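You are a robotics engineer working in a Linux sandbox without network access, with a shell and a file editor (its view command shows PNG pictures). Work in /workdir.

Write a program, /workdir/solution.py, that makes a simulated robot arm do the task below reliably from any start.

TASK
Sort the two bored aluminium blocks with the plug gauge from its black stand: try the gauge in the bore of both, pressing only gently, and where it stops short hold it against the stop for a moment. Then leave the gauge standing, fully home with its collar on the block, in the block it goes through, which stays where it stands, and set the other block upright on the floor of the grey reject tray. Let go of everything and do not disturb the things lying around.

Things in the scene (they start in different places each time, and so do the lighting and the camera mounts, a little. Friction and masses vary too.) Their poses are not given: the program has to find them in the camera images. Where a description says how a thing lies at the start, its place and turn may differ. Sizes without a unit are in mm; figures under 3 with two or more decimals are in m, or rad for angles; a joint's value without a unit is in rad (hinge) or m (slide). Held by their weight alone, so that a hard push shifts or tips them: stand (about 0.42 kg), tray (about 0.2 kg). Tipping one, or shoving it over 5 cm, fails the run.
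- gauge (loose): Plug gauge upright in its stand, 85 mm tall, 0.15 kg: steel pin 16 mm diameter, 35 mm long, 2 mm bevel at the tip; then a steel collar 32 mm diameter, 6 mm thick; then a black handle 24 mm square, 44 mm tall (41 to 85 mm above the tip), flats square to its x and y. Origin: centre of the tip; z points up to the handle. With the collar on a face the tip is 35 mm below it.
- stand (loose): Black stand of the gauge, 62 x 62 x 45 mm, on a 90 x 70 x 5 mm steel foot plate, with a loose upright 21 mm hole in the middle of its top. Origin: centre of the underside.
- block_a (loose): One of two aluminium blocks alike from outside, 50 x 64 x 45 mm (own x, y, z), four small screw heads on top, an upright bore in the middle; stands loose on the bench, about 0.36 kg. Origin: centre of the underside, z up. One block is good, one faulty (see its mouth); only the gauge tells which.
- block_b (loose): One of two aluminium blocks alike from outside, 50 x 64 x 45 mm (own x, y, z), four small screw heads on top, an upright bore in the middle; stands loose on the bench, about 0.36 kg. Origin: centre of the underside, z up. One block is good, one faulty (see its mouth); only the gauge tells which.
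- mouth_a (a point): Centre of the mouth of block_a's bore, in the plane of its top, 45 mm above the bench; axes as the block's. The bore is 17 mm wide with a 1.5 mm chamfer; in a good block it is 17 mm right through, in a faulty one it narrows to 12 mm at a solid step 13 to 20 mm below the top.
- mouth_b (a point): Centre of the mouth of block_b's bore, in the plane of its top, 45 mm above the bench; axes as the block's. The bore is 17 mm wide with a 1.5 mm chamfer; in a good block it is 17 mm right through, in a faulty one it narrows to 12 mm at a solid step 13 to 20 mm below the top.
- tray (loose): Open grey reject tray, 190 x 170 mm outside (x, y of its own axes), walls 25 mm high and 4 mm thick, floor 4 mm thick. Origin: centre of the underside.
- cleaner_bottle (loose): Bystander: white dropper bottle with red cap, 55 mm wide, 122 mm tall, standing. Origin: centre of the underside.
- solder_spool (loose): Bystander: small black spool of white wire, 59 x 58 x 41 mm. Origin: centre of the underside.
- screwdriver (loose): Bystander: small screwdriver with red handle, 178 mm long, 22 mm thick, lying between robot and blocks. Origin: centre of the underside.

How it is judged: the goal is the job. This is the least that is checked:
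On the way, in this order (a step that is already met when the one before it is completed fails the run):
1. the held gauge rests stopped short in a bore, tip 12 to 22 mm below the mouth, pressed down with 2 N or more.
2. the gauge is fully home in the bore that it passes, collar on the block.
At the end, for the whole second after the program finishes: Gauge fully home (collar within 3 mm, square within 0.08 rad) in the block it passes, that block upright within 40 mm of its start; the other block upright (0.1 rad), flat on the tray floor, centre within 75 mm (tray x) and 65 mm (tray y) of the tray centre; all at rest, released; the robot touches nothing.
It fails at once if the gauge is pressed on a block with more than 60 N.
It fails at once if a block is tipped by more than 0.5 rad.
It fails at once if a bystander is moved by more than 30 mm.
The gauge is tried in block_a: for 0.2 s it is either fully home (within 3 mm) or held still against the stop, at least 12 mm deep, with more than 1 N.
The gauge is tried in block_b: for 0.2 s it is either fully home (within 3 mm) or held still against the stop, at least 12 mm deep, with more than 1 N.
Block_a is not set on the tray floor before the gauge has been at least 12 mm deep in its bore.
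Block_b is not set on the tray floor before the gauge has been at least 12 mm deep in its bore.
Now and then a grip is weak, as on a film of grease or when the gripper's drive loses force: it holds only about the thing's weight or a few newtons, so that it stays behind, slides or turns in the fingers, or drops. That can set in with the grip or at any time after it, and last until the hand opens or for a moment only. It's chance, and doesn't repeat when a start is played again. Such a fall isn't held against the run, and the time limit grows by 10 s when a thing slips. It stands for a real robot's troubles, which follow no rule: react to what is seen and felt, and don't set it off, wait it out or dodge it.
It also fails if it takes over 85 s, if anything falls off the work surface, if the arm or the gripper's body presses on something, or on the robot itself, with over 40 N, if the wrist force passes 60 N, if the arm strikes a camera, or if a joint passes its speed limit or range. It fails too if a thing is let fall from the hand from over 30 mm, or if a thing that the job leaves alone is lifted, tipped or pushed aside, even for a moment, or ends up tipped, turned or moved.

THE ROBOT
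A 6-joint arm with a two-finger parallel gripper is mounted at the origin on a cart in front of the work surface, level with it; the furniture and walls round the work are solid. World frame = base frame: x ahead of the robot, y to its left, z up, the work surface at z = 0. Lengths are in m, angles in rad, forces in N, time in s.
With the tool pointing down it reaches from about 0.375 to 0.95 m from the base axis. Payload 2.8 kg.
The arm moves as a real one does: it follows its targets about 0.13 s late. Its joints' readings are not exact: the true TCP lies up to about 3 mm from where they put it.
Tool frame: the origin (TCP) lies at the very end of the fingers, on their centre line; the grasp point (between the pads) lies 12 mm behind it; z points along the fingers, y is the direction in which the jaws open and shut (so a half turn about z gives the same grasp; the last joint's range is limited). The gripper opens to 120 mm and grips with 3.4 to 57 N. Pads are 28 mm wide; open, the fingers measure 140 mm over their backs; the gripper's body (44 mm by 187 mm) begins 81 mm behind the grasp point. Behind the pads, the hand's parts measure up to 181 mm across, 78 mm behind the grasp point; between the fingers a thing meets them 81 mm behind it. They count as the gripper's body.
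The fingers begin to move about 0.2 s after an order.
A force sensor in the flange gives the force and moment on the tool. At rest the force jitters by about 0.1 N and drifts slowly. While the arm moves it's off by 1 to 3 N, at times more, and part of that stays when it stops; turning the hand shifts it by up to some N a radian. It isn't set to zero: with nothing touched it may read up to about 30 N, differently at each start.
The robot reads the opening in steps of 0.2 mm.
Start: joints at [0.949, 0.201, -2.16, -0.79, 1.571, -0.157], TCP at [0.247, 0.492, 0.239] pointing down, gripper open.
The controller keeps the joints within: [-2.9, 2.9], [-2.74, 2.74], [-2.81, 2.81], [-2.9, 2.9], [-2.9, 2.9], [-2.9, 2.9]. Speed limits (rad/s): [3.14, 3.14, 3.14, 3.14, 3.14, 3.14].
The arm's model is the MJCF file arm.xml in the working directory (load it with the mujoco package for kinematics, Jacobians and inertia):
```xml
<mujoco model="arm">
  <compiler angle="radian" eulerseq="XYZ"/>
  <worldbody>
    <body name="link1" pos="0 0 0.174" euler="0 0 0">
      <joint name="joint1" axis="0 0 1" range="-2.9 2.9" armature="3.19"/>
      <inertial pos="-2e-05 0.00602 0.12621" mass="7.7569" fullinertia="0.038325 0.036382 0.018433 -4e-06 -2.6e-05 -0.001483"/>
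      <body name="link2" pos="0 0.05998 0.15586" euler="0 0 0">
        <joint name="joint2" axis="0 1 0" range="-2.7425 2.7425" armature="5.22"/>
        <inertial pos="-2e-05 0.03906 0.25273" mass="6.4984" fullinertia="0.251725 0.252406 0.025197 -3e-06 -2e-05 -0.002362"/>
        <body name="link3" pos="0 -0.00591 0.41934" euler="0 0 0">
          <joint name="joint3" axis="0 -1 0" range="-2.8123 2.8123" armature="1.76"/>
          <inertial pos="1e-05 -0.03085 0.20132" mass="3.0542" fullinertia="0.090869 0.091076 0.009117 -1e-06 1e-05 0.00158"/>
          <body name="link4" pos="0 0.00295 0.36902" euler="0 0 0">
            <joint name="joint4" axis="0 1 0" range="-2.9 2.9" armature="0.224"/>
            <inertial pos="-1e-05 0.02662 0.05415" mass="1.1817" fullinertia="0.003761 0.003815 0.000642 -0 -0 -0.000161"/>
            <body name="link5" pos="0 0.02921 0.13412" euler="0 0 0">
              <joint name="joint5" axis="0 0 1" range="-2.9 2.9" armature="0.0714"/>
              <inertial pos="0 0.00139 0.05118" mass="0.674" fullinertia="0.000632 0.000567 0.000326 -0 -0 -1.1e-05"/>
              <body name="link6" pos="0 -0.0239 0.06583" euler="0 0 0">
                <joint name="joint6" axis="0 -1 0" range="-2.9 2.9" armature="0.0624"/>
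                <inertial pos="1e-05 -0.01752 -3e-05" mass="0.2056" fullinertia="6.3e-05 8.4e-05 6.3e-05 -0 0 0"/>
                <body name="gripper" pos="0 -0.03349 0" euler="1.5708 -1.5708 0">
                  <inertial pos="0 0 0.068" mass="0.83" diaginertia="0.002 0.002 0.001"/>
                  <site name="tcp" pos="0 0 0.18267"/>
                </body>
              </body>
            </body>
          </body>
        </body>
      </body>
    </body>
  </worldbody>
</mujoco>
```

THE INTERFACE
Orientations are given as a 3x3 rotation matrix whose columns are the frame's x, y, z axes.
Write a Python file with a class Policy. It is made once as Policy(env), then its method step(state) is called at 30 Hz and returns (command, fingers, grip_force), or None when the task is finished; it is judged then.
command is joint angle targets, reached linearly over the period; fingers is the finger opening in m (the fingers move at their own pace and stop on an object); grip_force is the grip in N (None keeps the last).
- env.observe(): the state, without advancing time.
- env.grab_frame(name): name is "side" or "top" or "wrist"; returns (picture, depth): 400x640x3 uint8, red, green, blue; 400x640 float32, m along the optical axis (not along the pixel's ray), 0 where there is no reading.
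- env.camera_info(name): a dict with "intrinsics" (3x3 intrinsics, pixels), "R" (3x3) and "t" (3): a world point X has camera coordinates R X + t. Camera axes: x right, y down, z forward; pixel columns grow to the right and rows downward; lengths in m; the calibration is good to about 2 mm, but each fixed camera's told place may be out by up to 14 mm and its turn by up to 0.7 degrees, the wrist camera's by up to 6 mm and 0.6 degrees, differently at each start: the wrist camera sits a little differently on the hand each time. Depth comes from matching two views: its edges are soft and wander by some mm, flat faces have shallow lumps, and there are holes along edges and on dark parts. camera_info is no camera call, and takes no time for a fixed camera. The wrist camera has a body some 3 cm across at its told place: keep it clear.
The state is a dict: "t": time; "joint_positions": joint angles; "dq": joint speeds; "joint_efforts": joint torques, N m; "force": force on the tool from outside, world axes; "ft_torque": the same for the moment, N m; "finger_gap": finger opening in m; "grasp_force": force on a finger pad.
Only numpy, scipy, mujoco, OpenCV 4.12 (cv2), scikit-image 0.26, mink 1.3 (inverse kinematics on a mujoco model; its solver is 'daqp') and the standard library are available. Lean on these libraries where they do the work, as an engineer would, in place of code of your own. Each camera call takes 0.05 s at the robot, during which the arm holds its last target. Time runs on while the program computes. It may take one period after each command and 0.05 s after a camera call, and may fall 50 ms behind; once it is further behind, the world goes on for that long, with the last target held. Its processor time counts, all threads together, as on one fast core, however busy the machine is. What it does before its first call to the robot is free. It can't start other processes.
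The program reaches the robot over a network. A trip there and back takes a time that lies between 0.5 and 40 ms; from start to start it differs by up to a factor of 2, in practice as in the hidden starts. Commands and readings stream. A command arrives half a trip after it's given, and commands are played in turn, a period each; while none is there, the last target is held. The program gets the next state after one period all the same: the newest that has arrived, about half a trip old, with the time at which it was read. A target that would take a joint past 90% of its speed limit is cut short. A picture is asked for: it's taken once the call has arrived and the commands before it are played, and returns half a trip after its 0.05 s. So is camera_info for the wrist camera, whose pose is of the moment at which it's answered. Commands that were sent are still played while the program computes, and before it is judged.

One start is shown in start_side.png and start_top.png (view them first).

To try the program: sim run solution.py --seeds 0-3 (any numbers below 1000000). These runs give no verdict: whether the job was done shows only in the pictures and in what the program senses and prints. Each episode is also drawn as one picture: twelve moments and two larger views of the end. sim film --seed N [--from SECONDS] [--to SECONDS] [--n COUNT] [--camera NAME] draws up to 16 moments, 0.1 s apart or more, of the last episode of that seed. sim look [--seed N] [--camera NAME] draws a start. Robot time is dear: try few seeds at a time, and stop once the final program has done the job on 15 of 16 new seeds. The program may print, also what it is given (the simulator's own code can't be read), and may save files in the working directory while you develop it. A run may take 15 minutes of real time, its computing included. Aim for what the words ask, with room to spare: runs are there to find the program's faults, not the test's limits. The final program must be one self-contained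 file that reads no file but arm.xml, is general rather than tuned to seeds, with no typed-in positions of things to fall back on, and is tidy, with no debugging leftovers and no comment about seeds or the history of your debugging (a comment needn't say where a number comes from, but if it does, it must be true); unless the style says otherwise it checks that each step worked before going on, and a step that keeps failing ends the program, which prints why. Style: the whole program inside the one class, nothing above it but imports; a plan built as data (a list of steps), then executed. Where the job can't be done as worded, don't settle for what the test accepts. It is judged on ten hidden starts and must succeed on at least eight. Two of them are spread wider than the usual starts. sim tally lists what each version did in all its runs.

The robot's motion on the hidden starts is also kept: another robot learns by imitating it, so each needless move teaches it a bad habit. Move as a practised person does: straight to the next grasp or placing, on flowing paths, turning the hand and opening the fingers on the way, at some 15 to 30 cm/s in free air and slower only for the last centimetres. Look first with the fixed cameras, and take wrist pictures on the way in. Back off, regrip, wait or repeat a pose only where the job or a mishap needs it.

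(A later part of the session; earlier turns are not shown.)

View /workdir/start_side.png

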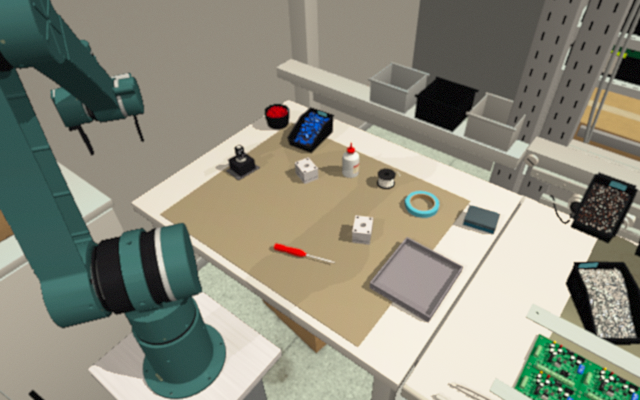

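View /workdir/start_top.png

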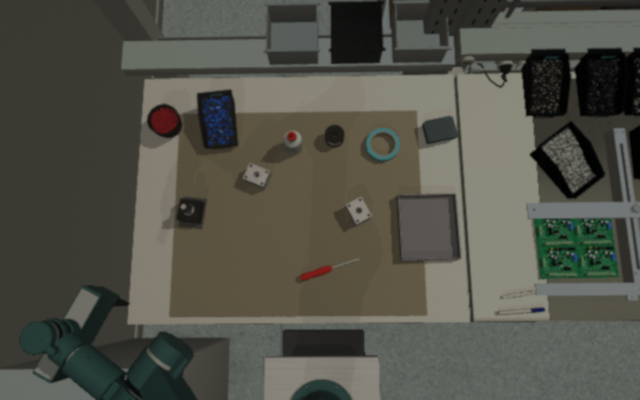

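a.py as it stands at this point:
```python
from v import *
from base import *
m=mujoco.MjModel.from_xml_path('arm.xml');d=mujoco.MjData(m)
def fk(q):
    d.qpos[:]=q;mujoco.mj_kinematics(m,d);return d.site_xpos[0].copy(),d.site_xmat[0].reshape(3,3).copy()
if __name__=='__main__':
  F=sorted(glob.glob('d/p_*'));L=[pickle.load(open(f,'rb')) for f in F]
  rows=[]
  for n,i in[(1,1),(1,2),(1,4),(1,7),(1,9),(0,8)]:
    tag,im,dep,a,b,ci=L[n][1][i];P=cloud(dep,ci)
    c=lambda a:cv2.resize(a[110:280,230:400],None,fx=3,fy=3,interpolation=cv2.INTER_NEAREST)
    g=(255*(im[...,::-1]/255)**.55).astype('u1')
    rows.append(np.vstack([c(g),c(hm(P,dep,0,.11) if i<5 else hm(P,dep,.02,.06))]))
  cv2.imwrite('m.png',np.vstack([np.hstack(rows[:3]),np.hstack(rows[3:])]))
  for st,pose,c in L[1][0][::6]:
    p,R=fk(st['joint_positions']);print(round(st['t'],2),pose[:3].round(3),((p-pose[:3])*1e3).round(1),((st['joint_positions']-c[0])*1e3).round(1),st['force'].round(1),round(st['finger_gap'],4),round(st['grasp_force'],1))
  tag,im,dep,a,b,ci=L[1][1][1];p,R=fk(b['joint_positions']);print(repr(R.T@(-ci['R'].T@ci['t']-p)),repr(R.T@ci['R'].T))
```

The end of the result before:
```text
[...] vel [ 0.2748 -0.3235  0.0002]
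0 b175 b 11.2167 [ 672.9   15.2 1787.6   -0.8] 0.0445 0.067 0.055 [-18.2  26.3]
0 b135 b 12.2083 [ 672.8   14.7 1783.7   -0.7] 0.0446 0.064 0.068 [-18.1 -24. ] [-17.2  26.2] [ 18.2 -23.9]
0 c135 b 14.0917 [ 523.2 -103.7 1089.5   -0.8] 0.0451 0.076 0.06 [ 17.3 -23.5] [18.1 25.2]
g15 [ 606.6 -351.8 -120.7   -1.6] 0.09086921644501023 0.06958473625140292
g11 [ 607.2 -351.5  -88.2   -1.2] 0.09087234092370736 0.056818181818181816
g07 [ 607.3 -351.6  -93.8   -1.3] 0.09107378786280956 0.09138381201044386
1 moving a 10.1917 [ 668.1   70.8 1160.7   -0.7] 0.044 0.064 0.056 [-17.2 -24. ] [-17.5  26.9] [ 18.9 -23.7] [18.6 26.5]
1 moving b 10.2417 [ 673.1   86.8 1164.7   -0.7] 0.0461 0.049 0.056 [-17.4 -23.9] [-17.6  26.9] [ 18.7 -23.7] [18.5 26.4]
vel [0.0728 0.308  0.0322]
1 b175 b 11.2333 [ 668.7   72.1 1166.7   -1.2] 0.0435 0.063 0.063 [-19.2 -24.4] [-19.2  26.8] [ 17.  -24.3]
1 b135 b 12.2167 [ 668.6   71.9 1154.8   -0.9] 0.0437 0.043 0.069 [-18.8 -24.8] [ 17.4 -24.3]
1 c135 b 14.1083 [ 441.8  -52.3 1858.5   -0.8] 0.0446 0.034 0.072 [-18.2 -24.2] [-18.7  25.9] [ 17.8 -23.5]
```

```bash
cd /workdir; cat > solution.py <<'E'
from types import SimpleNamespace

import cv2
import mink
import mujoco
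import numpy as np
from scipy import ndimage
from scipy.optimize import least_squares
from scipy.spatial.transform import Rotation


class Policy:
    """Sorts two bored blocks with a plug gauge.

    The top camera gives the layout, the wrist camera refines each target on the way in, and
    every set-down ends on a felt contact. A hand pose is (x, y, z, yaw, pitch), pitch being
    the turn about the jaw axis. Steps are generators of commands; they raise RuntimeError
    when their check fails.
    """

    DT = 1 / 30
    UP = np.array([0.0, 0.0, 1.0])

    GAUGE_LENGTH, PIN_LENGTH, HANDLE_WIDTH, CAP_RADIUS = 0.085, 0.035, 0.024, 0.007
    BLOCK_SIZE, BLOCK_HEIGHT, MOUTH_RADIUS = (0.050, 0.064), 0.045, 0.0095
    TRAY_RIM, TRAY_FLOOR, TRAY_WALL = (0.186, 0.166), 0.004, 0.025

    SPEED, TURN_RATE, RAMP = 0.28, 1.3, 0.4    # free-air cruise (m/s, rad/s), time to reach it
    INNER_REACH = 0.42
    GAUGE_BITE, BLOCK_BITE = 0.034, 0.027      # fingertips below the top of the thing gripped
    GAUGE_OPENING, GRIP = 0.060, 40.0
    TOUCH, PRESS, BUMP = 3.0, 6.0, 15.0        # N: contact felt, gentle press, collision

    TRIES = 4
    REMEDIES = {                               # steps that go before a failed step's next try
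        "take_gauge": ["find_gauge"],
        "try_bore": ["find_gauge", "take_gauge"],
        "seat_gauge": ["find_gauge", "take_gauge"],
        "leave_gauge": ["find_gauge", "take_gauge", "seat_gauge"],
        "take_block": ["find_block"],
        "place_block": ["find_block", "take_block"],
        "leave_block": ["find_block", "take_block", "place_block"],
    }

    def __init__(self, env):
        cv2.setNumThreads(1)
        self.env = env
        self.model = mujoco.MjModel.from_xml_path("arm.xml")
        self.data = mujoco.MjData(self.model)
        self.arm = mink.Configuration(self.model)
        self.tcp_task = mink.FrameTask("tcp", "site", position_cost=1.0, orientation_cost=0.5)
        self.limits = [mink.ConfigurationLimit(self.model)]
        self.rng = np.random.default_rng(0)

        self.state = env.observe()
        self.arm.update(self.state["joint_positions"])
        p, R = self.hand()
        self.goal = np.r_[p, Rotation.from_matrix(R).as_euler("ZYX")[:2]]
        self.pose, self.strokes = self.goal.copy(), []
        self.opening = self.state["finger_gap"]
        self.held, self.held_width = None, 0.0
        self.script = self.execute(self.make_plan())

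    def step(self, state):
        self.state = state
        return next(self.script, None)

    # ------------------------------------------------------------------ plan

    @staticmethod
    def make_plan():
        return [("survey",), ("take_gauge",), ("try_bore", 0), ("try_bore", 1), ("seat_gauge",),
                ("leave_gauge",), ("take_block",), ("place_block",), ("leave_block",)]

    def execute(self, plan):
        failures = {}
        while plan:
            name, *args = step = plan.pop(0)
            try:
                yield from getattr(self, name)(*args)
            except RuntimeError as mishap:
                self.halt()
                failures[step] = failures.get(step, 0) + 1
                print(f"{self.state['t']:.1f} s, {name}: {mishap}")
                if failures[step] >= self.TRIES:
                    print(f"Giving up: {name} failed {self.TRIES} times.")
                    return
                plan[:0] = [(remedy,) for remedy in self.REMEDIES.get(name, [])] + [step]
        print(f"{self.state['t']:.1f} s: the gauge is home in the good block, the other is in the tray.")

    # ------------------------------------------------------------------ steps

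    def survey(self):
        """Find gauge, blocks, tray and obstacles from above, and calibrate the wrist camera."""
        picture, depth = self.env.grab_frame("top")
        info = self.env.camera_info("top")
        points = self.pixel_rays(info) @ info["R"] * depth[..., None] - info["t"] @ info["R"]
        x, y, z = np.moveaxis(points, -1, 0)
        area = (depth > 0) & (x > 0.28) & (x < 1.0) & (abs(y) < 0.55)
        bench = area & (abs(z) < 0.035)
        origin, normal = self.fit_plane(points[bench], self.UP, 0.005)
        z[:] = (points - origin) @ normal
        grey = picture.mean(axis=2)
        grey /= np.median(grey[bench])

        labels, _ = ndimage.label(area & (z > 0.028))
        gauges, blocks = [], []
        for label, box in enumerate(ndimage.find_objects(labels), 1):
            inside = labels[box] == label
            if inside.sum() < 120:
                continue
            blob, shade = points[box][inside], np.median(grey[box][inside])
            centre, size, _ = cv2.minAreaRect(blob[:, :2].astype(np.float32))
            peak = np.percentile(blob[:, 2], 97)
            if shade < 0.8 and 0.07 < peak < 0.12 and max(size) < 0.11:
                gauges.append((abs(peak - 0.092), blob[blob[:, 2] > peak - 0.015].mean(axis=0)[:2]))
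            elif shade > 1.0 and 0.038 < peak < 0.062 and 0.05 < max(size) < 0.095:
                misfit = np.abs(np.sort(size) - self.BLOCK_SIZE).sum()
                blocks.append((misfit, np.array(centre)))
        if not gauges or len(blocks) < 2:
            raise RuntimeError(f"the top camera shows {len(gauges)} gauges and {len(blocks)} blocks")

        self.stand = min(gauges, key=lambda g: g[0])[1]
        places = [b[1] for b in sorted(blocks, key=lambda b: b[0])[:2]]
        places.sort(key=lambda xy: np.linalg.norm(xy - self.stand))
        self.gauge = SimpleNamespace(top=np.r_[self.stand, 0.095], up=self.UP, yaw=None, home=None)
        self.blocks = [SimpleNamespace(top=np.r_[xy, self.BLOCK_HEIGHT], up=self.UP, yaw=None,
                                       surveyed=xy, passes=None) for xy in places]
        self.tray = self.locate_tray(points[area])
        self.survey_error = np.zeros(2)

        clutter = points[area & (z > 0.015) & (z < 0.21)][::3]
        for xy in (self.stand, *places):
            clutter = clutter[np.linalg.norm(clutter[:, :2] - xy, axis=1) > 0.055]
        self.clutter = clutter * [1, 1, 1.2]    # the soft depth edges round off peaks
        self.calibrate_wrist()
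        yield from self.tick()

    def take_gauge(self):
        """Grip the gauge by its handle, standing or lying."""
        if self.held == "gauge":
            return
        gauge = self.gauge
        gauge.home, self.opening = None, self.GAUGE_OPENING
        if gauge.up[2] < 0.7:
            yield from self.reach_lying_gauge()
        else:
            yield from self.reach_standing_gauge()
        yield from self.close_on("gauge", self.HANDLE_WIDTH)
        self.record_hold(gauge, *self.hand())
        gauge.top_in_hand[1] = gauge.up_in_hand[1] = 0.0
        gauge.gripped_at = gauge.top_in_hand.copy()

    def try_bore(self, index):
        """Press the gauge gently into a bore and measure how deep it goes."""
        block, gauge = self.blocks[index], self.gauge
        gauge.home = None
        if not self.over(block.top[:2]) or self.tip()[2] > block.top[2]:
            yield from self.withdraw_gauge(block)
            yield from self.aim_gauge(block)
        stops = [(self.PIN_LENGTH - 0.001, np.inf)]
        if not block.passes:
            stops.append((0.012, 0.021))
        mouth = self.goal[2] - (self.tip(commanded=True)[2] - block.top[2])
        steady = yield from self.press(mouth, stops, self.PIN_LENGTH + 0.015, 0.2 if block.passes else 0.6)

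        view = self.look(level_at=block.top)
        self.see_held_gauge(view)
        depth = block.top[2] - (gauge.top - self.GAUGE_LENGTH * gauge.up)[2]
        print(f"{self.state['t']:.1f} s: the gauge goes {depth * 1000:.1f} mm into block {index}")
        if depth < 0.010:
            self.move(self.goal + [0, 0, 0.03, 0, 0])
            yield from self.finish()
            raise RuntimeError("the gauge caught at the mouth")
        block.top[:2] = (gauge.top - (self.GAUGE_LENGTH - depth) * gauge.up)[:2]
        if depth > self.PIN_LENGTH - 0.003:
            block.passes, gauge.home = True, block
        elif not steady:
            yield from self.let_go(self.GAUGE_OPENING)
            raise RuntimeError("the gauge did not hold still against the stop")
        elif depth > 0.024 or block.passes:
            self.move(self.goal + [0, 0, depth + 0.02, 0, 0])
            yield from self.finish()
            raise RuntimeError("the gauge jammed in the bore")
        else:
            block.passes = False

    def seat_gauge(self):
        """Bring the gauge home in the block that it passes, unless it is there already."""
        if self.blocks[0].passes == self.blocks[1].passes:
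            for index in (1, 0):
                self.blocks[index].passes = None
                yield from self.try_bore(index)
            if self.blocks[0].passes == self.blocks[1].passes:
                raise RuntimeError("both blocks gauge alike")
        index = 0 if self.blocks[0].passes else 1
        self.good, self.faulty = self.blocks[index], self.blocks[1 - index]
        if self.gauge.home is not self.good:
            yield from self.try_bore(index)

    def leave_gauge(self):
        """Release the gauge and see, while rising, that it stands home."""
        gauge = self.gauge
        yield from self.let_go(self.GAUGE_OPENING)
        self.move(np.r_[self.goal[:2], gauge.top[2] + 0.04, self.goal[3:]])
        yield from self.run_until(lambda: self.pose[2] > gauge.top[2] + 0.015)
        self.see_standing_gauge(self.look(level_at=self.good.top), 0.03)
        gap = gauge.top[2] - (self.GAUGE_LENGTH - self.PIN_LENGTH) - self.good.top[2]
        if gap > 0.003 or gauge.up[2] < np.cos(0.08):
            raise RuntimeError(f"the gauge stands {gap * 1000:.1f} mm short of home, or askew")

    def take_block(self):
        """Grip the faulty block across whichever sides leave the hand room."""
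        block = self.faulty
        if self.held == "block" or self.in_tray(block):
            return
        obstacles = self.obstacles(block)
        grasp = np.r_[block.top - [0, 0, self.BLOCK_BITE], 0.0, 0.0]
        options = []
        for quarter in range(4):
            grasp[3] = self.unwound(block.yaw + quarter * np.pi / 2, grasp)
            width = self.BLOCK_SIZE[1 - quarter % 2]
            options.append((self.awkwardness(grasp, width + 0.026, obstacles), grasp[3], width))
        _, yaw, width = min(options)
        self.opening = width + 0.026
        yield from self.travel(np.r_[block.top + [0, 0, 0.05], yaw, 0.0], 0.0, 0.06, obstacles)
        self.see_block(self.look(level_at=block.top), block)
        yaw = self.nearest_turn(block.yaw, yaw, np.pi / 2)
        yield from self.descend(np.r_[block.top - [0, 0, self.BLOCK_BITE], yaw, 0.0])
        yield from self.close_on("block", width)
        self.record_hold(block, *self.hand())

    def place_block(self):
        """Carry the faulty block to the middle of the tray and lower it until it stands."""
        block = self.faulty
        if self.held != "block":
            return
        obstacles = self.obstacles(block)
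        hang = self.BLOCK_HEIGHT - self.BLOCK_BITE
        centre = self.tray.centre + self.survey_error
        hover = np.r_[centre, self.TRAY_WALL + 0.025 + hang, self.natural_yaw(centre), 0.0]
        yield from self.travel(hover, hang, 0.06, obstacles)

        view = self.look()
        self.see_block(view, block, near=view.p + view.R @ block.top_in_hand, reach=0.035)
        self.record_hold(block, view.p, view.R)
        floor, _ = self.fit_plane(self.patch(view, np.r_[centre, self.TRAY_FLOOR], 0.07, 0.012), self.UP)
        pose = self.pose_for(block, np.r_[centre, floor[2] + self.BLOCK_HEIGHT], hover[3])
        pose[:2] = centre
        yield from self.descend(pose + [0, 0, 0.005, 0, 0], lead=0.003)
        if not (yield from self.press(pose[2], [(-0.003, np.inf)], 0.02, 0.0)):
            yield from self.let_go(self.held_width + 0.026)
            raise RuntimeError("the tray floor was not felt")
        block.top = np.r_[centre, floor[2] + self.BLOCK_HEIGHT]

    def leave_block(self):
        """Release the block, rise clear and see that it stands in the tray."""
        block = self.faulty
        if self.held == "block":
            yield from self.let_go(self.held_width + 0.026)
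            self.move(np.r_[self.goal[:2], block.top[2] + 0.06, self.goal[3:]])
            yield from self.finish()
            self.see_block(self.look(), block)
        if not self.in_tray(block):
            raise RuntimeError("the block does not stand flat in the tray")

    def find_gauge(self):
        """After a mishap: look for the gauge from here, then from ever higher up."""
        if self.held == "gauge":
            return
        for view in self.search(self.gauge, self.GAUGE_OPENING):
            if not isinstance(view, SimpleNamespace):
                yield view
                continue
            for see in (self.see_standing_gauge, self.see_lying_gauge):
                try:
                    return see(view, 0.25)
                except RuntimeError:
                    pass
        raise RuntimeError("the gauge is nowhere to be seen")

    def find_block(self):
        """After a mishap: look for the faulty block from here, then from ever higher up."""
        if self.held == "block":
            return
        for view in self.search(self.faulty, 0.09):
            if not isinstance(view, SimpleNamespace):
                yield view
                continue
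            for near in self.block_sized_tops(view):
                try:
                    return self.see_block(view, self.faulty, near)
                except RuntimeError:
                    pass
        raise RuntimeError("the faulty block is not to be seen standing")

    # ------------------------------------------------------------------ parts of steps

    def reach_standing_gauge(self):
        gauge = self.gauge
        if not self.over(gauge.top[:2], self.goal, 0.012) or abs(self.goal[4]) > 0.15:
            yaw = self.natural_yaw(gauge.top[:2])
            hover = np.r_[gauge.top + [0, 0, 0.05], yaw, 0.0]
            yield from self.travel(hover, 0.0, 0.05, self.obstacles())
            self.see_standing_gauge(self.look(), 0.05)
            yaw = self.nearest_turn(gauge.yaw, yaw, np.pi / 2)
            self.move(np.r_[gauge.top[:2], self.goal[2], yaw, 0.0])
            self.move(np.r_[gauge.top - [0, 0, self.GAUGE_BITE], yaw, 0.0], speed=0.13)
            yield from self.run_until(lambda: self.pose[2] < gauge.top[2] + 0.005)
            self.see_standing_gauge(self.look(), 0.025)
        if self.over(self.stand, gauge.top, 0.04):
            self.stand = gauge.top[:2].copy()
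        yaw = self.nearest_turn(gauge.yaw, self.goal[3], np.pi / 2)
        yield from self.descend(np.r_[gauge.top - self.GAUGE_BITE * gauge.up, yaw, 0.0])

    def reach_lying_gauge(self):
        """Come in at 45 degrees over the handle's end, so that a quarter turn rights the gauge."""
        gauge = self.gauge
        for last_look in (False, True):
            middle = gauge.top - 0.02 * gauge.up
            azimuth = np.arctan2(middle[1], middle[0]) - 0.1
            yaw = self.nearest_turn(np.arctan2(gauge.up[1], gauge.up[0]),
                                    self.goal[3] if last_look else azimuth, 2 * np.pi)
            grasp = np.r_[middle, np.clip(yaw, azimuth - 2.65, azimuth + 2.65), np.pi / 4]
            grasp[:3] += 0.005 * self.attitude(grasp)[:, 2]
            grasp[2] = max(grasp[2], gauge.bench + 0.013)
            if not last_look:
                hover = grasp + np.r_[-0.05 * self.attitude(grasp)[:, 2] + [0, 0, 0.025], 0, 0]
                yield from self.travel(hover, 0.012, 0.04, self.obstacles())
                yield from self.finish()
                self.see_lying_gauge(self.look(), 0.06)
        self.opening = 0.05
        yield from self.descend(grasp)

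    def withdraw_gauge(self, block):
        """Lift the gauge clear, first taking a fresh grip if it sits badly in the fingers."""
        gauge = self.gauge
        holes = [self.stand] + [b.top[:2] for b in self.blocks]
        socketed = any(map(self.over, holes)) and self.tip()[2] < self.BLOCK_HEIGHT - 0.008
        if socketed and (self.has_slid() or abs(self.goal[4]) > 0.15):
            yield from self.let_go(self.GAUGE_OPENING)
            yield from self.find_gauge()
            yield from self.take_gauge()
        start, tip = self.goal[2], self.tip(commanded=True)
        height = max(self.headroom(tip[:2], block.top[:2], 0.04, self.obstacles()), 0.09)
        if height - tip[2] < 0.01:
            return
        self.move(self.goal + [0, 0, height - tip[2], 0, 0])
        yield from self.run_until(lambda: self.goal[2] - self.pose[2] < 0.012)
        self.see_held_gauge(self.look())
        if socketed and self.has_slid():
            self.halt()
            rest = start + (gauge.top_in_hand - gauge.gripped_at)[2]
            yield from self.descend(np.r_[self.goal[:2], min(rest + 0.02, self.goal[2]), self.goal[3:]])
            yield from self.press(rest, [(-0.003, np.inf)], 0.004, 0.0)
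            yield from self.let_go(self.GAUGE_OPENING)
            raise RuntimeError("the gauge slid in the fingers as it was lifted")

    def aim_gauge(self, block):
        """Carry the gauge over a block and down to just above the mouth of its bore."""
        gauge = self.gauge

        def above_mouth(gap, yaw):
            return self.pose_for(gauge, block.top + [0, 0, self.GAUGE_LENGTH + gap], yaw)

        yaw = self.natural_yaw(block.top[:2])
        if abs(above_mouth(0, yaw)[4]) > 0.15:
            obstacles = self.obstacles(block)
            yaw = min((self.unwound(a, block.top) for a in yaw + np.arange(12) * np.pi / 6), key=lambda a:
                      self.awkwardness(above_mouth(-self.PIN_LENGTH, a), self.GAUGE_OPENING, obstacles))
        hover = above_mouth(0.045, yaw)
        yield from self.travel(hover, hover[2] - block.top[2] - 0.045, 0.04, self.obstacles(block))
        for gap in (0.018, 0.006):
            view = self.look(level_at=block.top)
            self.see_held_gauge(view)
            self.see_block(view, block)
            if block.passes is None:
                self.survey_error = block.top[:2] - block.surveyed
            target = above_mouth(0.004, yaw)
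            self.move(np.r_[target[:2], self.goal[2], target[3:]], ramp=0.25)
            self.move(target, speed=0.08)
            yield from self.run_until(lambda: self.pose[2] < target[2] + gap - 0.004)

    def search(self, thing, opening):
        """Yield commands and, between them, views of the place where a thing was last known."""
        self.opening = opening
        yield from self.wait(0.5)
        yield self.look()
        for height in (0.18, 0.30):
            pose = np.r_[thing.top[:2], height, self.natural_yaw(thing.top[:2]), 0.0]
            pose[:2] -= 0.03 * self.attitude(pose)[:2, 0]
            yield from self.travel(pose, 0.02, 0.06, self.obstacles())
            yield from self.finish()
            yield self.look(level_at=thing.top)

    def close_on(self, name, width):
        self.opening, start = 0.0, self.state["t"]
        firm = 0
        while firm < 3 and self.state["t"] < start + 1.2:
            yield from self.tick()
            firm = firm + 1 if self.state["grasp_force"] > 0.7 * self.GRIP else 0
        gap = self.state["finger_gap"]
        if firm < 3 or abs(gap - width) > 0.004:
            raise RuntimeError(f"poor grip on the {name}: {gap * 1000:.1f} mm, {self.state['grasp_force']:.0f} N")
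        self.held, self.held_width = name, gap

    def let_go(self, opening):
        self.held, self.opening, start = None, opening, self.state["t"]
        self.goal[2] += 0.0005
        while self.state["finger_gap"] < self.held_width + 0.012 and self.state["t"] < start + 1.0:
            yield from self.tick()

    # ------------------------------------------------------------------ motion

    def hand(self, q=None):
        self.data.qpos[:] = self.state["joint_positions"] if q is None else q
        mujoco.mj_kinematics(self.model, self.data)
        site = self.data.site("tcp")
        return site.xpos.copy(), site.xmat.reshape(3, 3).copy()

    @staticmethod
    def attitude(pose):
        return Rotation.from_euler("ZYX", [pose[3], pose[4], np.pi]).as_matrix()

    def move(self, goal, speed=SPEED, ramp=RAMP, bulge=0.0):
        """Start a smooth stroke to a new goal; strokes that overlap add up to a rounded path."""
        change = goal - self.goal
        cruise = max(np.linalg.norm(change[:3]) / speed, np.linalg.norm(change[3:]) / self.TURN_RATE, 0.08)
        self.strokes.append(SimpleNamespace(age=0.0, cruise=cruise, ramp=ramp, change=change, bulge=bulge))
        self.goal = np.array(goal, float)

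    def halt(self):
        self.goal, self.strokes = self.pose.copy(), []

    def tick(self):
        """Advance the strokes by one period and yield the command."""
        if self.held and self.state["finger_gap"] < self.held_width - 0.008:
            name, self.held = self.held, None
            thing = self.gauge if name == "gauge" else self.faulty
            thing.top = np.r_[self.hand()[0][:2], thing.top[2]]
            raise RuntimeError(f"the {name} slipped from the fingers")
        self.pose = self.goal.copy()
        for stroke in self.strokes:
            stroke.age += self.DT
            u = np.maximum([stroke.age, stroke.age - stroke.cruise], 0) / stroke.ramp
            run = stroke.ramp * np.where(u < 1, u ** 3 - u ** 4 / 2, u - 0.5)
            done = (run[0] - run[1]) / stroke.cruise
            self.pose += stroke.change * (done - 1) + stroke.bulge * 4 * done * (1 - done)
        self.strokes = [s for s in self.strokes if s.age < s.cruise + s.ramp]
        rotation = mink.SO3.from_matrix(self.attitude(self.pose))
        self.tcp_task.set_target(mink.SE3.from_rotation_and_translation(rotation, self.pose[:3]))
        for _ in range(2):
            change = mink.solve_ik(self.arm, [self.tcp_task], 1.0, "daqp", damping=1e-6, limits=self.limits)
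            self.arm.integrate_inplace(change, 1.0)
        yield self.arm.q, self.opening, self.GRIP

    def run_until(self, reached):
        while self.strokes and not reached():
            yield from self.tick()

    def finish(self):
        yield from self.run_until(lambda: False)

    def wait(self, seconds):
        for _ in range(round(seconds / self.DT)):
            yield from self.tick()

    def travel(self, hover, hang, radius, obstacles):
        """Fly to a hover pose, high enough for a load that hangs below the fingertips.

        Returns a little before arriving, so that the next stroke blends in.
        """
        a, b = self.goal[:2], hover[:2]
        height = max(self.headroom(a, b, radius, obstacles) + hang,
                     self.headroom(a, b, 0.11, obstacles) - 0.09)
        if self.goal[2] < height:
            self.move(np.r_[a, height, self.goal[3:]])
        yield from self.run_until(lambda: self.pose[2] > height - 0.018)
        middle = (a + b) / 2
        bulge = middle * max(self.INNER_REACH / np.linalg.norm(middle) - 1, 0)
        self.move(np.r_[b, max(hover[2], height), hover[3:]], bulge=np.r_[bulge, 0, 0, 0])
        yield from self.run_until(lambda: np.linalg.norm(self.goal[:3] - self.pose[:3]) < 0.015
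                                  and np.linalg.norm(self.goal[3:] - self.pose[3:]) < 0.1)

    def descend(self, target, lead=0.0005):
        """Go down onto a target, lining up first and backing off from anything met."""
        self.move(np.r_[target[:2], self.goal[2], target[3:]], ramp=0.25)
        self.move(target, speed=0.15)
        rest = self.state["force"].copy()
        while self.strokes and np.linalg.norm(self.goal[:3] - self.pose[:3]) > lead:
            yield from self.tick()
            if np.linalg.norm(self.state["force"] - rest) > self.BUMP:
                self.halt()
                self.goal[2] = self.hand()[0][2]
                self.move(self.goal + [0, 0, 0.04, 0, 0])
                yield from self.finish()
                raise RuntimeError("the hand met something on its way down")

    def press(self, datum, stops, limit, dwell):
        """Sink until something is felt, then hold a gentle force for a while.

        The hand slows within the depth ranges `stops` and gives up at the depth `limit`, all
        counted down from the hand height `datum`. Returns whether it came to a steady rest.
        """
        forces, heights, speed, touched = [], [], 0.0, False
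        rest, deadline = None, self.state["t"] + 8.0
        while self.state["t"] < deadline and datum - self.pose[2] < limit:
            height = self.hand()[0][2]
            forces.append(self.state["force"][2])
            if rest is None or len(forces) <= 8:
                rest = np.median(forces)
            force = forces[-1] - rest
            if not touched and force > self.TOUCH:
                touched, heights = True, []
                self.halt()
                self.goal[2] = height - 0.0005
            if touched:
                speed = 0.0003 * (self.PRESS - force)
                heights = heights + [height] if force > self.TOUCH else []
                window = round(dwell / self.DT) + 4
                if len(heights) >= window and np.ptp(heights[-window:]) < 0.0005:
                    return True
                if len(forces) > 12 and max(forces[-10:]) - rest < 1.5:
                    touched = False
            else:
                depth = datum - self.pose[2]
                slow = depth < 0.003 or any(a - 0.002 < depth < b for a, b in stops)
                speed += np.clip((0.015 if slow else 0.035) - speed, -0.008, 0.008)
            self.goal[2] -= speed * self.DT
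            yield from self.tick()
        return False

    # ------------------------------------------------------------------ geometry

    @staticmethod
    def nearest_turn(angle, reference, period):
        return angle + period * np.round((reference - angle) / period)

    def unwound(self, yaw, place):
        """The same yaw, taken within half a turn of the arm's own direction."""
        return self.nearest_turn(yaw, np.arctan2(place[1], place[0]), 2 * np.pi)

    def natural_yaw(self, xy):
        """The yaw at a place that leaves the last joint about where it is."""
        twist = self.goal[3] - np.arctan2(self.goal[1], self.goal[0])
        return np.arctan2(xy[1], xy[0]) + np.clip(twist, -1.6, 1.6)

    @staticmethod
    def record_hold(thing, p, R):
        thing.top_in_hand, thing.up_in_hand = (thing.top - p) @ R, thing.up @ R

    def has_slid(self):
        return np.linalg.norm(self.gauge.top_in_hand - self.gauge.gripped_at) > 0.005

    def pose_for(self, thing, top, yaw):
        """The hand pose that holds a thing upright with the centre of its top at `top`."""
        pose = np.r_[top, yaw, np.arctan2(-thing.up_in_hand[0], -thing.up_in_hand[2])]
        R = self.attitude(pose)
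        pose[:3] -= R @ thing.top_in_hand
        if thing is self.gauge:
            pose[:2] += 0.07 * (R @ thing.up_in_hand)[:2]    # any sideways lean: aim with the pin
        return pose

    def tip(self, commanded=False):
        p, R = (self.goal[:3], self.attitude(self.goal)) if commanded else self.hand()
        return p + R @ (self.gauge.top_in_hand - self.GAUGE_LENGTH * self.gauge.up_in_hand)

    def over(self, xy, point=None, within=0.008):
        """Whether a point, by default the held gauge's tip, is above or below a place."""
        return np.linalg.norm((self.tip() if point is None else point)[:2] - xy) < within

    def in_tray(self, block):
        offset = block.top[:2] - self.tray.centre - self.survey_error
        x, y = np.abs(offset @ self.attitude([0, 0, 0, self.tray.yaw, 0])[:2, :2])
        return x < 0.055 and y < 0.045 and block.up[2] > np.cos(0.05) and block.top[2] < 0.058

    def obstacles(self, apart_from=None):
        """Points on top of everything that stands about, except one block and what is held."""
        def disc(centre, radius, height):
            angles = np.linspace(0, 2 * np.pi, 12, endpoint=False)
            return np.c_[centre[0] + radius * np.cos(angles), centre[1] + radius * np.sin(angles), [height] * 12]

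        parts = [self.clutter + np.r_[self.survey_error, 0], disc(self.stand, 0.04, 0.05)]
        parts += [disc(b.top, 0.038, b.top[2]) for b in self.blocks if b is not apart_from]
        if self.held != "gauge":
            parts.append(disc(self.gauge.top, 0.017, self.gauge.top[2]))
        return np.vstack(parts)

    @staticmethod
    def headroom(a, b, radius, obstacles):
        """A safe height over the obstacles within `radius` of the way from a to b."""
        way, offsets = b - a, obstacles[:, :2] - a
        along = np.clip(offsets @ way / (way @ way + 1e-9), 0, 1)
        near = np.linalg.norm(offsets - along[:, None] * way, axis=1) < radius
        return obstacles[near, 2].max(initial=0.025) + 0.028

    def awkwardness(self, pose, opening, obstacles):
        """Cost of a hand pose: the turn needed, lack of room, and strain on the arm."""
        R = self.attitude(pose)
        local = (obstacles - pose[:3]) @ R
        boxes = [((0, 0, -0.025), (0.015, opening / 2 + 0.016, 0.025)),
                 ((0, 0, -0.070), (0.022, opening / 2 + 0.030, 0.022)),
                 ((0, 0, -0.125), (0.022, 0.094, 0.035)),
                 ((0, 0, -0.220), (0.080, 0.060, 0.080))]
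        room = min(np.linalg.norm(np.maximum(abs(local - centre) - half, 0), axis=1).min()
                   for centre, half in boxes)
        wrist = np.linalg.norm((pose[:3] - 0.216 * R[:, 2])[:2])
        twist = abs(pose[3] - np.arctan2(pose[1], pose[0]))
        return (abs(pose[3] - self.natural_yaw(pose)) + 200 * max(0.025 - room, 0)
                + 100 * max(self.INNER_REACH - wrist, wrist - 0.85, 0) + 50 * max(twist - 2.3, 0))

    # ------------------------------------------------------------------ vision

    @staticmethod
    def pixel_rays(info):
        v, u = np.mgrid[:400, :640]
        return np.dstack([u, v, np.ones_like(u)]) @ np.linalg.inv(info["intrinsics"]).T

    def fit_plane(self, points, guess, tolerance=0.001):
        """The best supported plane that faces roughly along `guess`, as (point, normal)."""
        if len(points) < 40:
            raise RuntimeError("too few depth readings on a face")
        points = points[::len(points) // 1000 + 1].astype(float)
        a, b, c = points[self.rng.integers(len(points), size=(3, 120))]
        normals = np.cross(b - a, c - a)
        normals /= np.linalg.norm(normals, axis=1, keepdims=True) + 1e-12
        close = abs(points @ normals.T - (a * normals).sum(axis=1)) < tolerance
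        inliers = close[:, np.argmax(close.sum(axis=0) * (abs(normals @ guess) > 0.75))]
        for _ in range(3):
            if inliers.sum() < 10:
                raise RuntimeError("no flat face where one was expected")
            origin = points[inliers].mean(axis=0)
            normal = np.linalg.svd(points[inliers] - origin, full_matrices=False)[2][2]
            inliers = abs((points - origin) @ normal) < tolerance
        return origin, normal * np.sign(normal @ guess)

    def locate_tray(self, points):
        """Match the tray's rim, at every turn, against a height map of the bench."""
        cell, corner, shape = 0.004, np.array([0.2, -0.64]), (220, 320)
        cells = tuple(((points[:, :2] - corner) / cell).astype(int).T)
        total, count = np.zeros(shape, np.float32), np.zeros(shape, np.float32)
        np.add.at(total, cells, points[:, 2])
        np.add.at(count, cells, 1)
        heights = cv2.GaussianBlur(total, (0, 0), 0.8) / (cv2.GaussianBlur(count, (0, 0), 0.8) + 1e-6)
        heights[ndimage.binary_dilation(heights > 0.028, iterations=3)] = 0
        heights = np.clip(heights, -0.004, 0.012)
        u, v = np.mgrid[-38:39, -38:39] * cell
        matches = []
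        for yaw in np.arange(0, np.pi, np.pi / 30):
            outside = np.maximum(abs(u * np.cos(yaw) + v * np.sin(yaw)) - self.TRAY_RIM[0] / 2,
                                 abs(v * np.cos(yaw) - u * np.sin(yaw)) - self.TRAY_RIM[1] / 2)
            rim, beside = abs(outside) < 0.005, abs(abs(outside) - 0.016) < 0.005
            score = cv2.filter2D(heights, -1, (rim / rim.sum() - beside / beside.sum()).astype(np.float32))
            matches.append((score.max(), yaw, np.unravel_index(score.argmax(), shape)))
        score, yaw, where = max(matches)
        if score < 0.002:
            raise RuntimeError("the top camera shows no tray")
        return SimpleNamespace(centre=corner + (np.array(where) + 0.5) * cell, yaw=yaw)

    def calibrate_wrist(self):
        """Place the wrist camera on the hand from its view of the pads and the gripper's body."""
        info = self.env.camera_info("wrist")
        p, R = self.hand(self.env.observe()["joint_positions"])
        _, depth = self.env.grab_frame("wrist")
        self.intrinsics, self.camera_axes = info["intrinsics"], R.T @ info["R"].T
        self.rays = (self.pixel_rays(info) @ self.camera_axes.T).astype(np.float32)
        self.camera = (-info["t"] @ info["R"] - p) @ R
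        x, y, z = (self.rays[depth > 0] * depth[depth > 0, None] + self.camera).T
        pads = (z > -0.03) & (z < -0.008) & (abs(x) < 0.02) & (abs(abs(y) - self.opening / 2) < 0.015)
        body = (z > -0.13) & (z < -0.1) & (abs(y) < 0.03)
        if min((pads & (y < 0)).sum(), (pads & (y > 0)).sum(), body.sum()) < 50:
            raise RuntimeError("the wrist camera does not show the fingers")
        middle = (np.percentile(y[pads & (y < 0)], 75) + np.percentile(y[pads & (y > 0)], 25)) / 2
        self.camera -= [np.median(x[body]) - 0.021, middle, 0]

    def look(self, level_at=None):
        """A wrist picture as world points, optionally levelled on the bench round a place."""
        before = self.env.observe()
        picture, depth = self.env.grab_frame("wrist")
        self.state = after = self.env.observe()
        share = max(1 - 0.047 / max(after["t"] - before["t"], 0.047), 0)
        p, R = self.hand(before["joint_positions"] + share * (after["joint_positions"] - before["joint_positions"]))
        view = SimpleNamespace(p=p, R=R, turn=R, depth=depth, grey=cv2.cvtColor(picture, cv2.COLOR_RGB2GRAY))
        if level_at is not None:
            _, normal = self.fit_plane(self.patch(view, np.r_[level_at[:2], 0], 0.11, 0.012, 4), self.UP)
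            if normal[2] > np.cos(0.025):
                view.turn = Rotation.from_rotvec(np.cross(normal, self.UP)).as_matrix() @ R
        return view

    def window(self, view, centre, radius, stride=1):
        """World points (nan without a reading) and greys of the pixels that cover a ball."""
        x, y, z = ((centre - view.p) @ view.turn - self.camera) @ self.camera_axes
        u, v, _ = self.intrinsics @ [x / z, y / z, 1]
        half = 1.15 * self.intrinsics[0, 0] * radius / max(z, 0.05)
        rows, columns = (slice(max(int(c - half), 0), max(int(c + half), 0), stride) for c in (v, u))
        depth = view.depth[rows, columns]
        if depth.size == 0:
            raise RuntimeError("the place looked for is out of the wrist camera's view")
        points = self.rays[rows, columns] * np.where(depth > 0, depth, np.nan)[..., None] + self.camera
        return points @ view.turn.T + view.p, view.grey[rows, columns]

    def patch(self, view, centre, radius, thickness, stride=2):
        """The points within a flat, level disc."""
        points = self.window(view, centre, radius, stride)[0].reshape(-1, 3)
        offsets = points - centre
        return points[(np.hypot(offsets[:, 0], offsets[:, 1]) < radius) & (abs(offsets[:, 2]) < thickness)]

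    def fit_face(self, view, origin, normal, size, hole):
        """Fit a rectangle, with a central hole if any, to the partly hidden face at `origin`.

        Returns its centre, its yaw and the share of pixels that disagree.
        """
        half, eye = np.array(size) / 2, view.p + view.turn @ self.camera
        points = self.window(view, origin, np.hypot(*half) + 0.02, 2 if hole else 1)[0].reshape(-1, 3)
        height = (points - origin) @ normal
        points, height = points[height < 0.002], height[height < 0.002]
        eye_height = (eye - origin) @ normal
        frame = Rotation.align_vectors(normal, self.UP)[0].as_matrix()[:, :2]
        flat = (eye + (points - eye) * (eye_height / (eye_height - height))[:, None] - origin) @ frame
        near = np.linalg.norm(flat, axis=1) < np.hypot(*half) + 0.016
        thin = near.sum() // 2500 + 1
        flat, on_face = flat[near][::thin], height[near][::thin] > -0.002
        if on_face.sum() < 60:
            raise RuntimeError("too little of a face is in view")

        def misfit(fit, softness):
            x, y = (flat - fit[:2]).T
            a, b = x * np.cos(fit[2]) + y * np.sin(fit[2]), y * np.cos(fit[2]) - x * np.sin(fit[2])
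            outside = np.maximum(abs(a) - half[0], abs(b) - half[1]) + 0.0008
            if hole:
                outside = np.maximum(outside, hole - np.hypot(a, b))
            return 0.5 - 0.5 * np.tanh(outside / softness) - on_face

        starts = [[x, y, yaw] for x in (-0.008, 0, 0.008) for y in (-0.008, 0, 0.008)
                  for yaw in np.arange(0, np.pi, np.pi / 10)]
        fit = min(starts, key=lambda start: np.square(misfit(start, 0.003)).sum())
        for softness in (0.003, 0.001):
            result = least_squares(misfit, fit, args=(softness,), x_scale=[0.01, 0.01, 0.3], max_nfev=8)
            fit = result.x
        return origin + frame @ fit[:2], fit[2], (abs(result.fun) > 0.5).sum() / on_face.sum()

    def see_block(self, view, block, near=None, reach=0.055):
        points = self.patch(view, block.top if near is None else near, reach, 0.022)
        origin, normal = self.fit_plane(points, self.UP)
        top, yaw, doubt = self.fit_face(view, origin, normal, self.BLOCK_SIZE, self.MOUTH_RADIUS)
        if doubt > 0.2:
            raise RuntimeError("the face in view does not fit a block's top")
        block.top, block.up, block.yaw = top, normal, yaw

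    def see_cap(self, view, near, radius, guess):
        """Find the light disc on the end of the black handle: its centre and the gauge's axis."""
        points, grey = self.window(view, near, radius + self.HANDLE_WIDTH / 2)
        close = np.linalg.norm(points - near, axis=2) < radius + self.HANDLE_WIDTH
        usable = cv2.morphologyEx(close.astype(np.uint8), cv2.MORPH_CLOSE, np.ones((5, 5), np.uint8))
        found = []
        for level in (45, 65, 90, 125):
            count, labels, stats, _ = cv2.connectedComponentsWithStats(usable * (grey > level))
            for label in np.flatnonzero((stats[:, 4] > 90) & (stats[:, 4] < 3000))[:30]:
                left, upper, width, height, _ = stats[label]
                box = np.s_[upper:upper + height, left:left + width]
                disc = points[box][(labels[box] == label) & close[box]]
                if len(disc) < 60:
                    continue
                spread = np.sqrt(abs(np.linalg.eigvalsh(np.cov(disc.T)))) * 2
                found.append((np.abs(spread - [0, self.CAP_RADIUS, self.CAP_RADIUS]).sum(), disc.mean(axis=0)))
        for misfit, centre in sorted(found, key=lambda f: f[0]):
            distance = np.linalg.norm(points - centre, axis=2)
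            ring = (distance > 0.0085) & (distance < 0.0105)
            if misfit < 0.004 and ring.sum() > 20 and np.median(grey[ring]) < 0.6 * np.median(grey[distance < 0.006]):
                return centre, self.fit_plane(points[distance < 0.0095], guess, 0.0015)[1]
        raise RuntimeError("the gauge's handle is not where it was expected")

    def see_standing_gauge(self, view, radius):
        top, up = self.see_cap(view, self.gauge.top, radius, self.UP)
        if up[2] < 0.7:
            raise RuntimeError("the gauge does not stand")
        _, yaw, _ = self.fit_face(view, top, up, (self.HANDLE_WIDTH, self.HANDLE_WIDTH), 0)
        self.gauge.top, self.gauge.up, self.gauge.yaw = top, up, yaw

    def see_held_gauge(self, view):
        gauge = self.gauge
        gauge.top, gauge.up = self.see_cap(view, view.p + view.R @ gauge.top_in_hand, 0.035,
                                           view.R @ gauge.up_in_hand)
        self.record_hold(gauge, view.p, view.R)

    def see_lying_gauge(self, view, radius):
        """Find the dark handle lying on the bench, and the end that the pin sticks out of."""
        place = np.r_[self.gauge.top[:2], 0.015]
        points, grey = self.window(view, place, radius + 0.04)
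        keep = (np.linalg.norm(points[..., :2] - place[:2], axis=2) < radius + 0.04) & (points[..., 2] < 0.06)
        points, grey = points[keep], grey[keep]
        bench = self.fit_plane(points[abs(points[:, 2]) < 0.012], self.UP)[0][2]
        height, cell = points[:, 2] - bench, 0.002
        cells = ((points[:, :2] - points[:, :2].min(axis=0)) / cell).astype(int)
        tall, dark = np.zeros((2, *cells.max(axis=0) + 1), bool)
        tall[tuple(cells[height > 0.041].T)] = True
        is_dark = (height > 0.016) & (grey < 0.5 * np.median(grey))
        dark[tuple(cells[is_dark].T)] = True
        dark = ndimage.binary_closing(dark) & ~ndimage.binary_dilation(ndimage.binary_closing(tall), iterations=2)
        labels, count = ndimage.label(ndimage.binary_opening(dark, np.ones((4, 4))))
        found = []
        for label in range(1, count + 1):
            handle = points[is_dark & (labels[tuple(cells.T)] == label)]
            if len(handle) < 60:
                continue
            centre, size, angle = cv2.minAreaRect(handle[:, :2].astype(np.float32))
            angle = np.radians(angle + 90 * (size[1] > size[0]))
            axis = np.array([np.cos(angle), np.sin(angle)])
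            along, across = (points[:, :2] - centre) @ axis, (points[:, :2] - centre) @ [-axis[1], axis[0]]
            pin = (abs(across) < 0.006) & (height > 0.008) & (height < 0.036) & ~is_dark
            ahead, behind = ((pin & (abs(along - end) < 0.018)).sum() for end in (0.04, -0.04))
            misfit = np.abs(np.sort(size) - [self.HANDLE_WIDTH, 0.044]).sum()
            if misfit < 0.02 and max(ahead, behind) > 20:
                up = np.r_[-axis * np.sign(ahead - behind), 0.0]
                found.append((misfit, np.r_[centre, np.percentile(handle[:, 2], 70) - self.HANDLE_WIDTH / 2], up))
        if not found:
            raise RuntimeError("no gauge lies in view")
        _, middle, self.gauge.up = min(found, key=lambda f: f[0])
        self.gauge.top, self.gauge.bench = middle + 0.022 * self.gauge.up, bench

    def block_sized_tops(self, view):
        """Centres of the light things of a block's height, other than the good one, nearest first."""
        points, grey = self.window(view, self.faulty.top, 0.3, 2)
        labels, count = ndimage.label((abs(points[..., 2] - 0.052) < 0.02) & (grey > 55))
        blobs = (points[labels == label] for label in range(1, count + 1))
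        tops = [np.median(blob, axis=0) for blob in blobs if len(blob) > 150]
        return sorted((top for top in tops if not self.over(self.good.top[:2], top, 0.035)),
                      key=lambda top: np.linalg.norm(top - self.faulty.top))
E
cat > dev.py <<'E'
import sys,pickle,time,os,traceback
sys.path.insert(0,'/workdir')
import numpy as np
import solution
class Policy(solution.Policy):
    def __init__(s,env):
        s.log=[];s.views=[];s.inject=None;super().__init__(env)
    def look(s,*a,**k):
        v=super().look(*a,**k);s.views.append((s.state['t'],v,sys._getframe(1).f_code.co_name));return v
    def see_block(s,view,block,*a,**k):
        super().see_block(view,block,*a,**k);print('   block',round(s.state['t'],2),(block.top*1e3).round(1),round(block.yaw,3),block.up.round(3))
    def see_held_gauge(s,view):
        super().see_held_gauge(view);print('   held',round(s.state['t'],2),(s.gauge.top_in_hand*1e3).round(1),s.gauge.up_in_hand.round(3))
    def see_standing_gauge(s,view,r):
        super().see_standing_gauge(view,r);print('   gauge',round(s.state['t'],2),(s.gauge.top*1e3).round(1),s.gauge.up.round(3),round(s.gauge.yaw,3))
    def see_lying_gauge(s,view,r):
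        super().see_lying_gauge(view,r);print('   lying',round(s.state['t'],2),(s.gauge.top*1e3).round(1),s.gauge.up.round(3))
    def tamper(s,c):return c
    def step(s,st):
        try:c=super().step(st)
        except Exception:print(traceback.format_exc());c=None
        if c is not None:
            c=s.tamper(c);s.log.append((dict(st),s.pose.copy(),c))
        if c is None or st['t']>80:
            n=f'/workdir/d/r_{time.time():.2f}.pkl';print(n)
            pickle.dump((s.log,s.views,{k:getattr(s,k,None) for k in('camera','camera_axes','intrinsics','blocks','gauge','tray','stand')}),open(n,'wb'));return None
        return c
E
cat > off.py <<'E'
import pickle,glob,time,numpy as np,solution
np.set_printoptions(precision=4,suppress=True)
class Env:
    def __init__(s,D):s.D=D
    def observe(s):return s.D['state']
    def grab_frame(s,n):return s.D[n][:2]
    def camera_info(s,n):return s.D[n][2]
if __name__=='__main__':
  for f in sorted(glob.glob('d/start*')):
    P=solution.Policy(Env(pickle.load(open(f,'rb'))));t=time.time();next(P.survey())
    print(round(time.time()-t,2),P.stand,[b.top for b in P.blocks],P.tray,P.camera,len(P.clutter))
E
OMP_NUM_THREADS=1 python off.py
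```

```text
0.39 [ 0.6023 -0.3435] [array([ 0.4402, -0.0464,  0.045 ]), array([0.6683, 0.0834, 0.045 ])] namespace(centre=array([0.438, 0.374]), yaw=np.float64(2.9321531433504733)) [ 0.0666  0.0099 -0.1629] 4935
0.4 [ 0.5654 -0.3495] [array([ 0.6965, -0.1053,  0.045 ]), array([0.5913, 0.1435, 0.045 ])] namespace(centre=array([0.518, 0.346]), yaw=np.float64(0.20943951023931953)) [ 0.0685  0.005  -0.1629] 4016
0.42 [0.5292 0.3059] [array([ 0.6226, -0.034 ,  0.045 ]), array([ 0.508 , -0.1114,  0.045 ])] namespace(centre=array([ 0.502, -0.338]), yaw=np.float64(3.036872898470133)) [ 0.0638  0.0057 -0.1629] 4528
0.44 [0.5703 0.2562] [array([0.6888, 0.0106, 0.045 ]), array([ 0.5334, -0.1058,  0.045 ])] namespace(centre=array([ 0.45 , -0.326]), yaw=np.float64(0.10471975511965977)) [ 0.0675  0.0041 -0.1629] 4341
0.45 [ 0.5058 -0.3118] [array([ 0.5601, -0.175 ,  0.045 ]), array([ 0.6984, -0.0199,  0.045 ])] namespace(centre=array([0.49, 0.37]), yaw=np.float64(0.20943951023931953)) [ 0.0627  0.0059 -0.1629] 4851
0.41 [0.5356 0.2786] [array([0.6908, 0.1498, 0.045 ]), array([0.5003, 0.0085, 0.045 ])] namespace(centre=array([ 0.538, -0.322]), yaw=np.float64(0.0)) [ 0.06    0.0045 -0.1629] 4254
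0.41 [ 0.5378 -0.3251] [array([ 0.6466, -0.1068,  0.045 ]), array([0.6166, 0.0037, 0.045 ])] namespace(centre=array([0.566, 0.226]), yaw=np.float64(2.9321531433504733)) [ 0.0645  0.0041 -0.1629] 4512
0.41 [0.4964 0.3272] [array([0.5741, 0.134 , 0.045 ]), array([ 0.539 , -0.1102,  0.045 ])] namespace(centre=array([ 0.494, -0.342]), yaw=np.float64(0.20943951023931953)) [ 0.0641  0.0076 -0.1629] 4671
```

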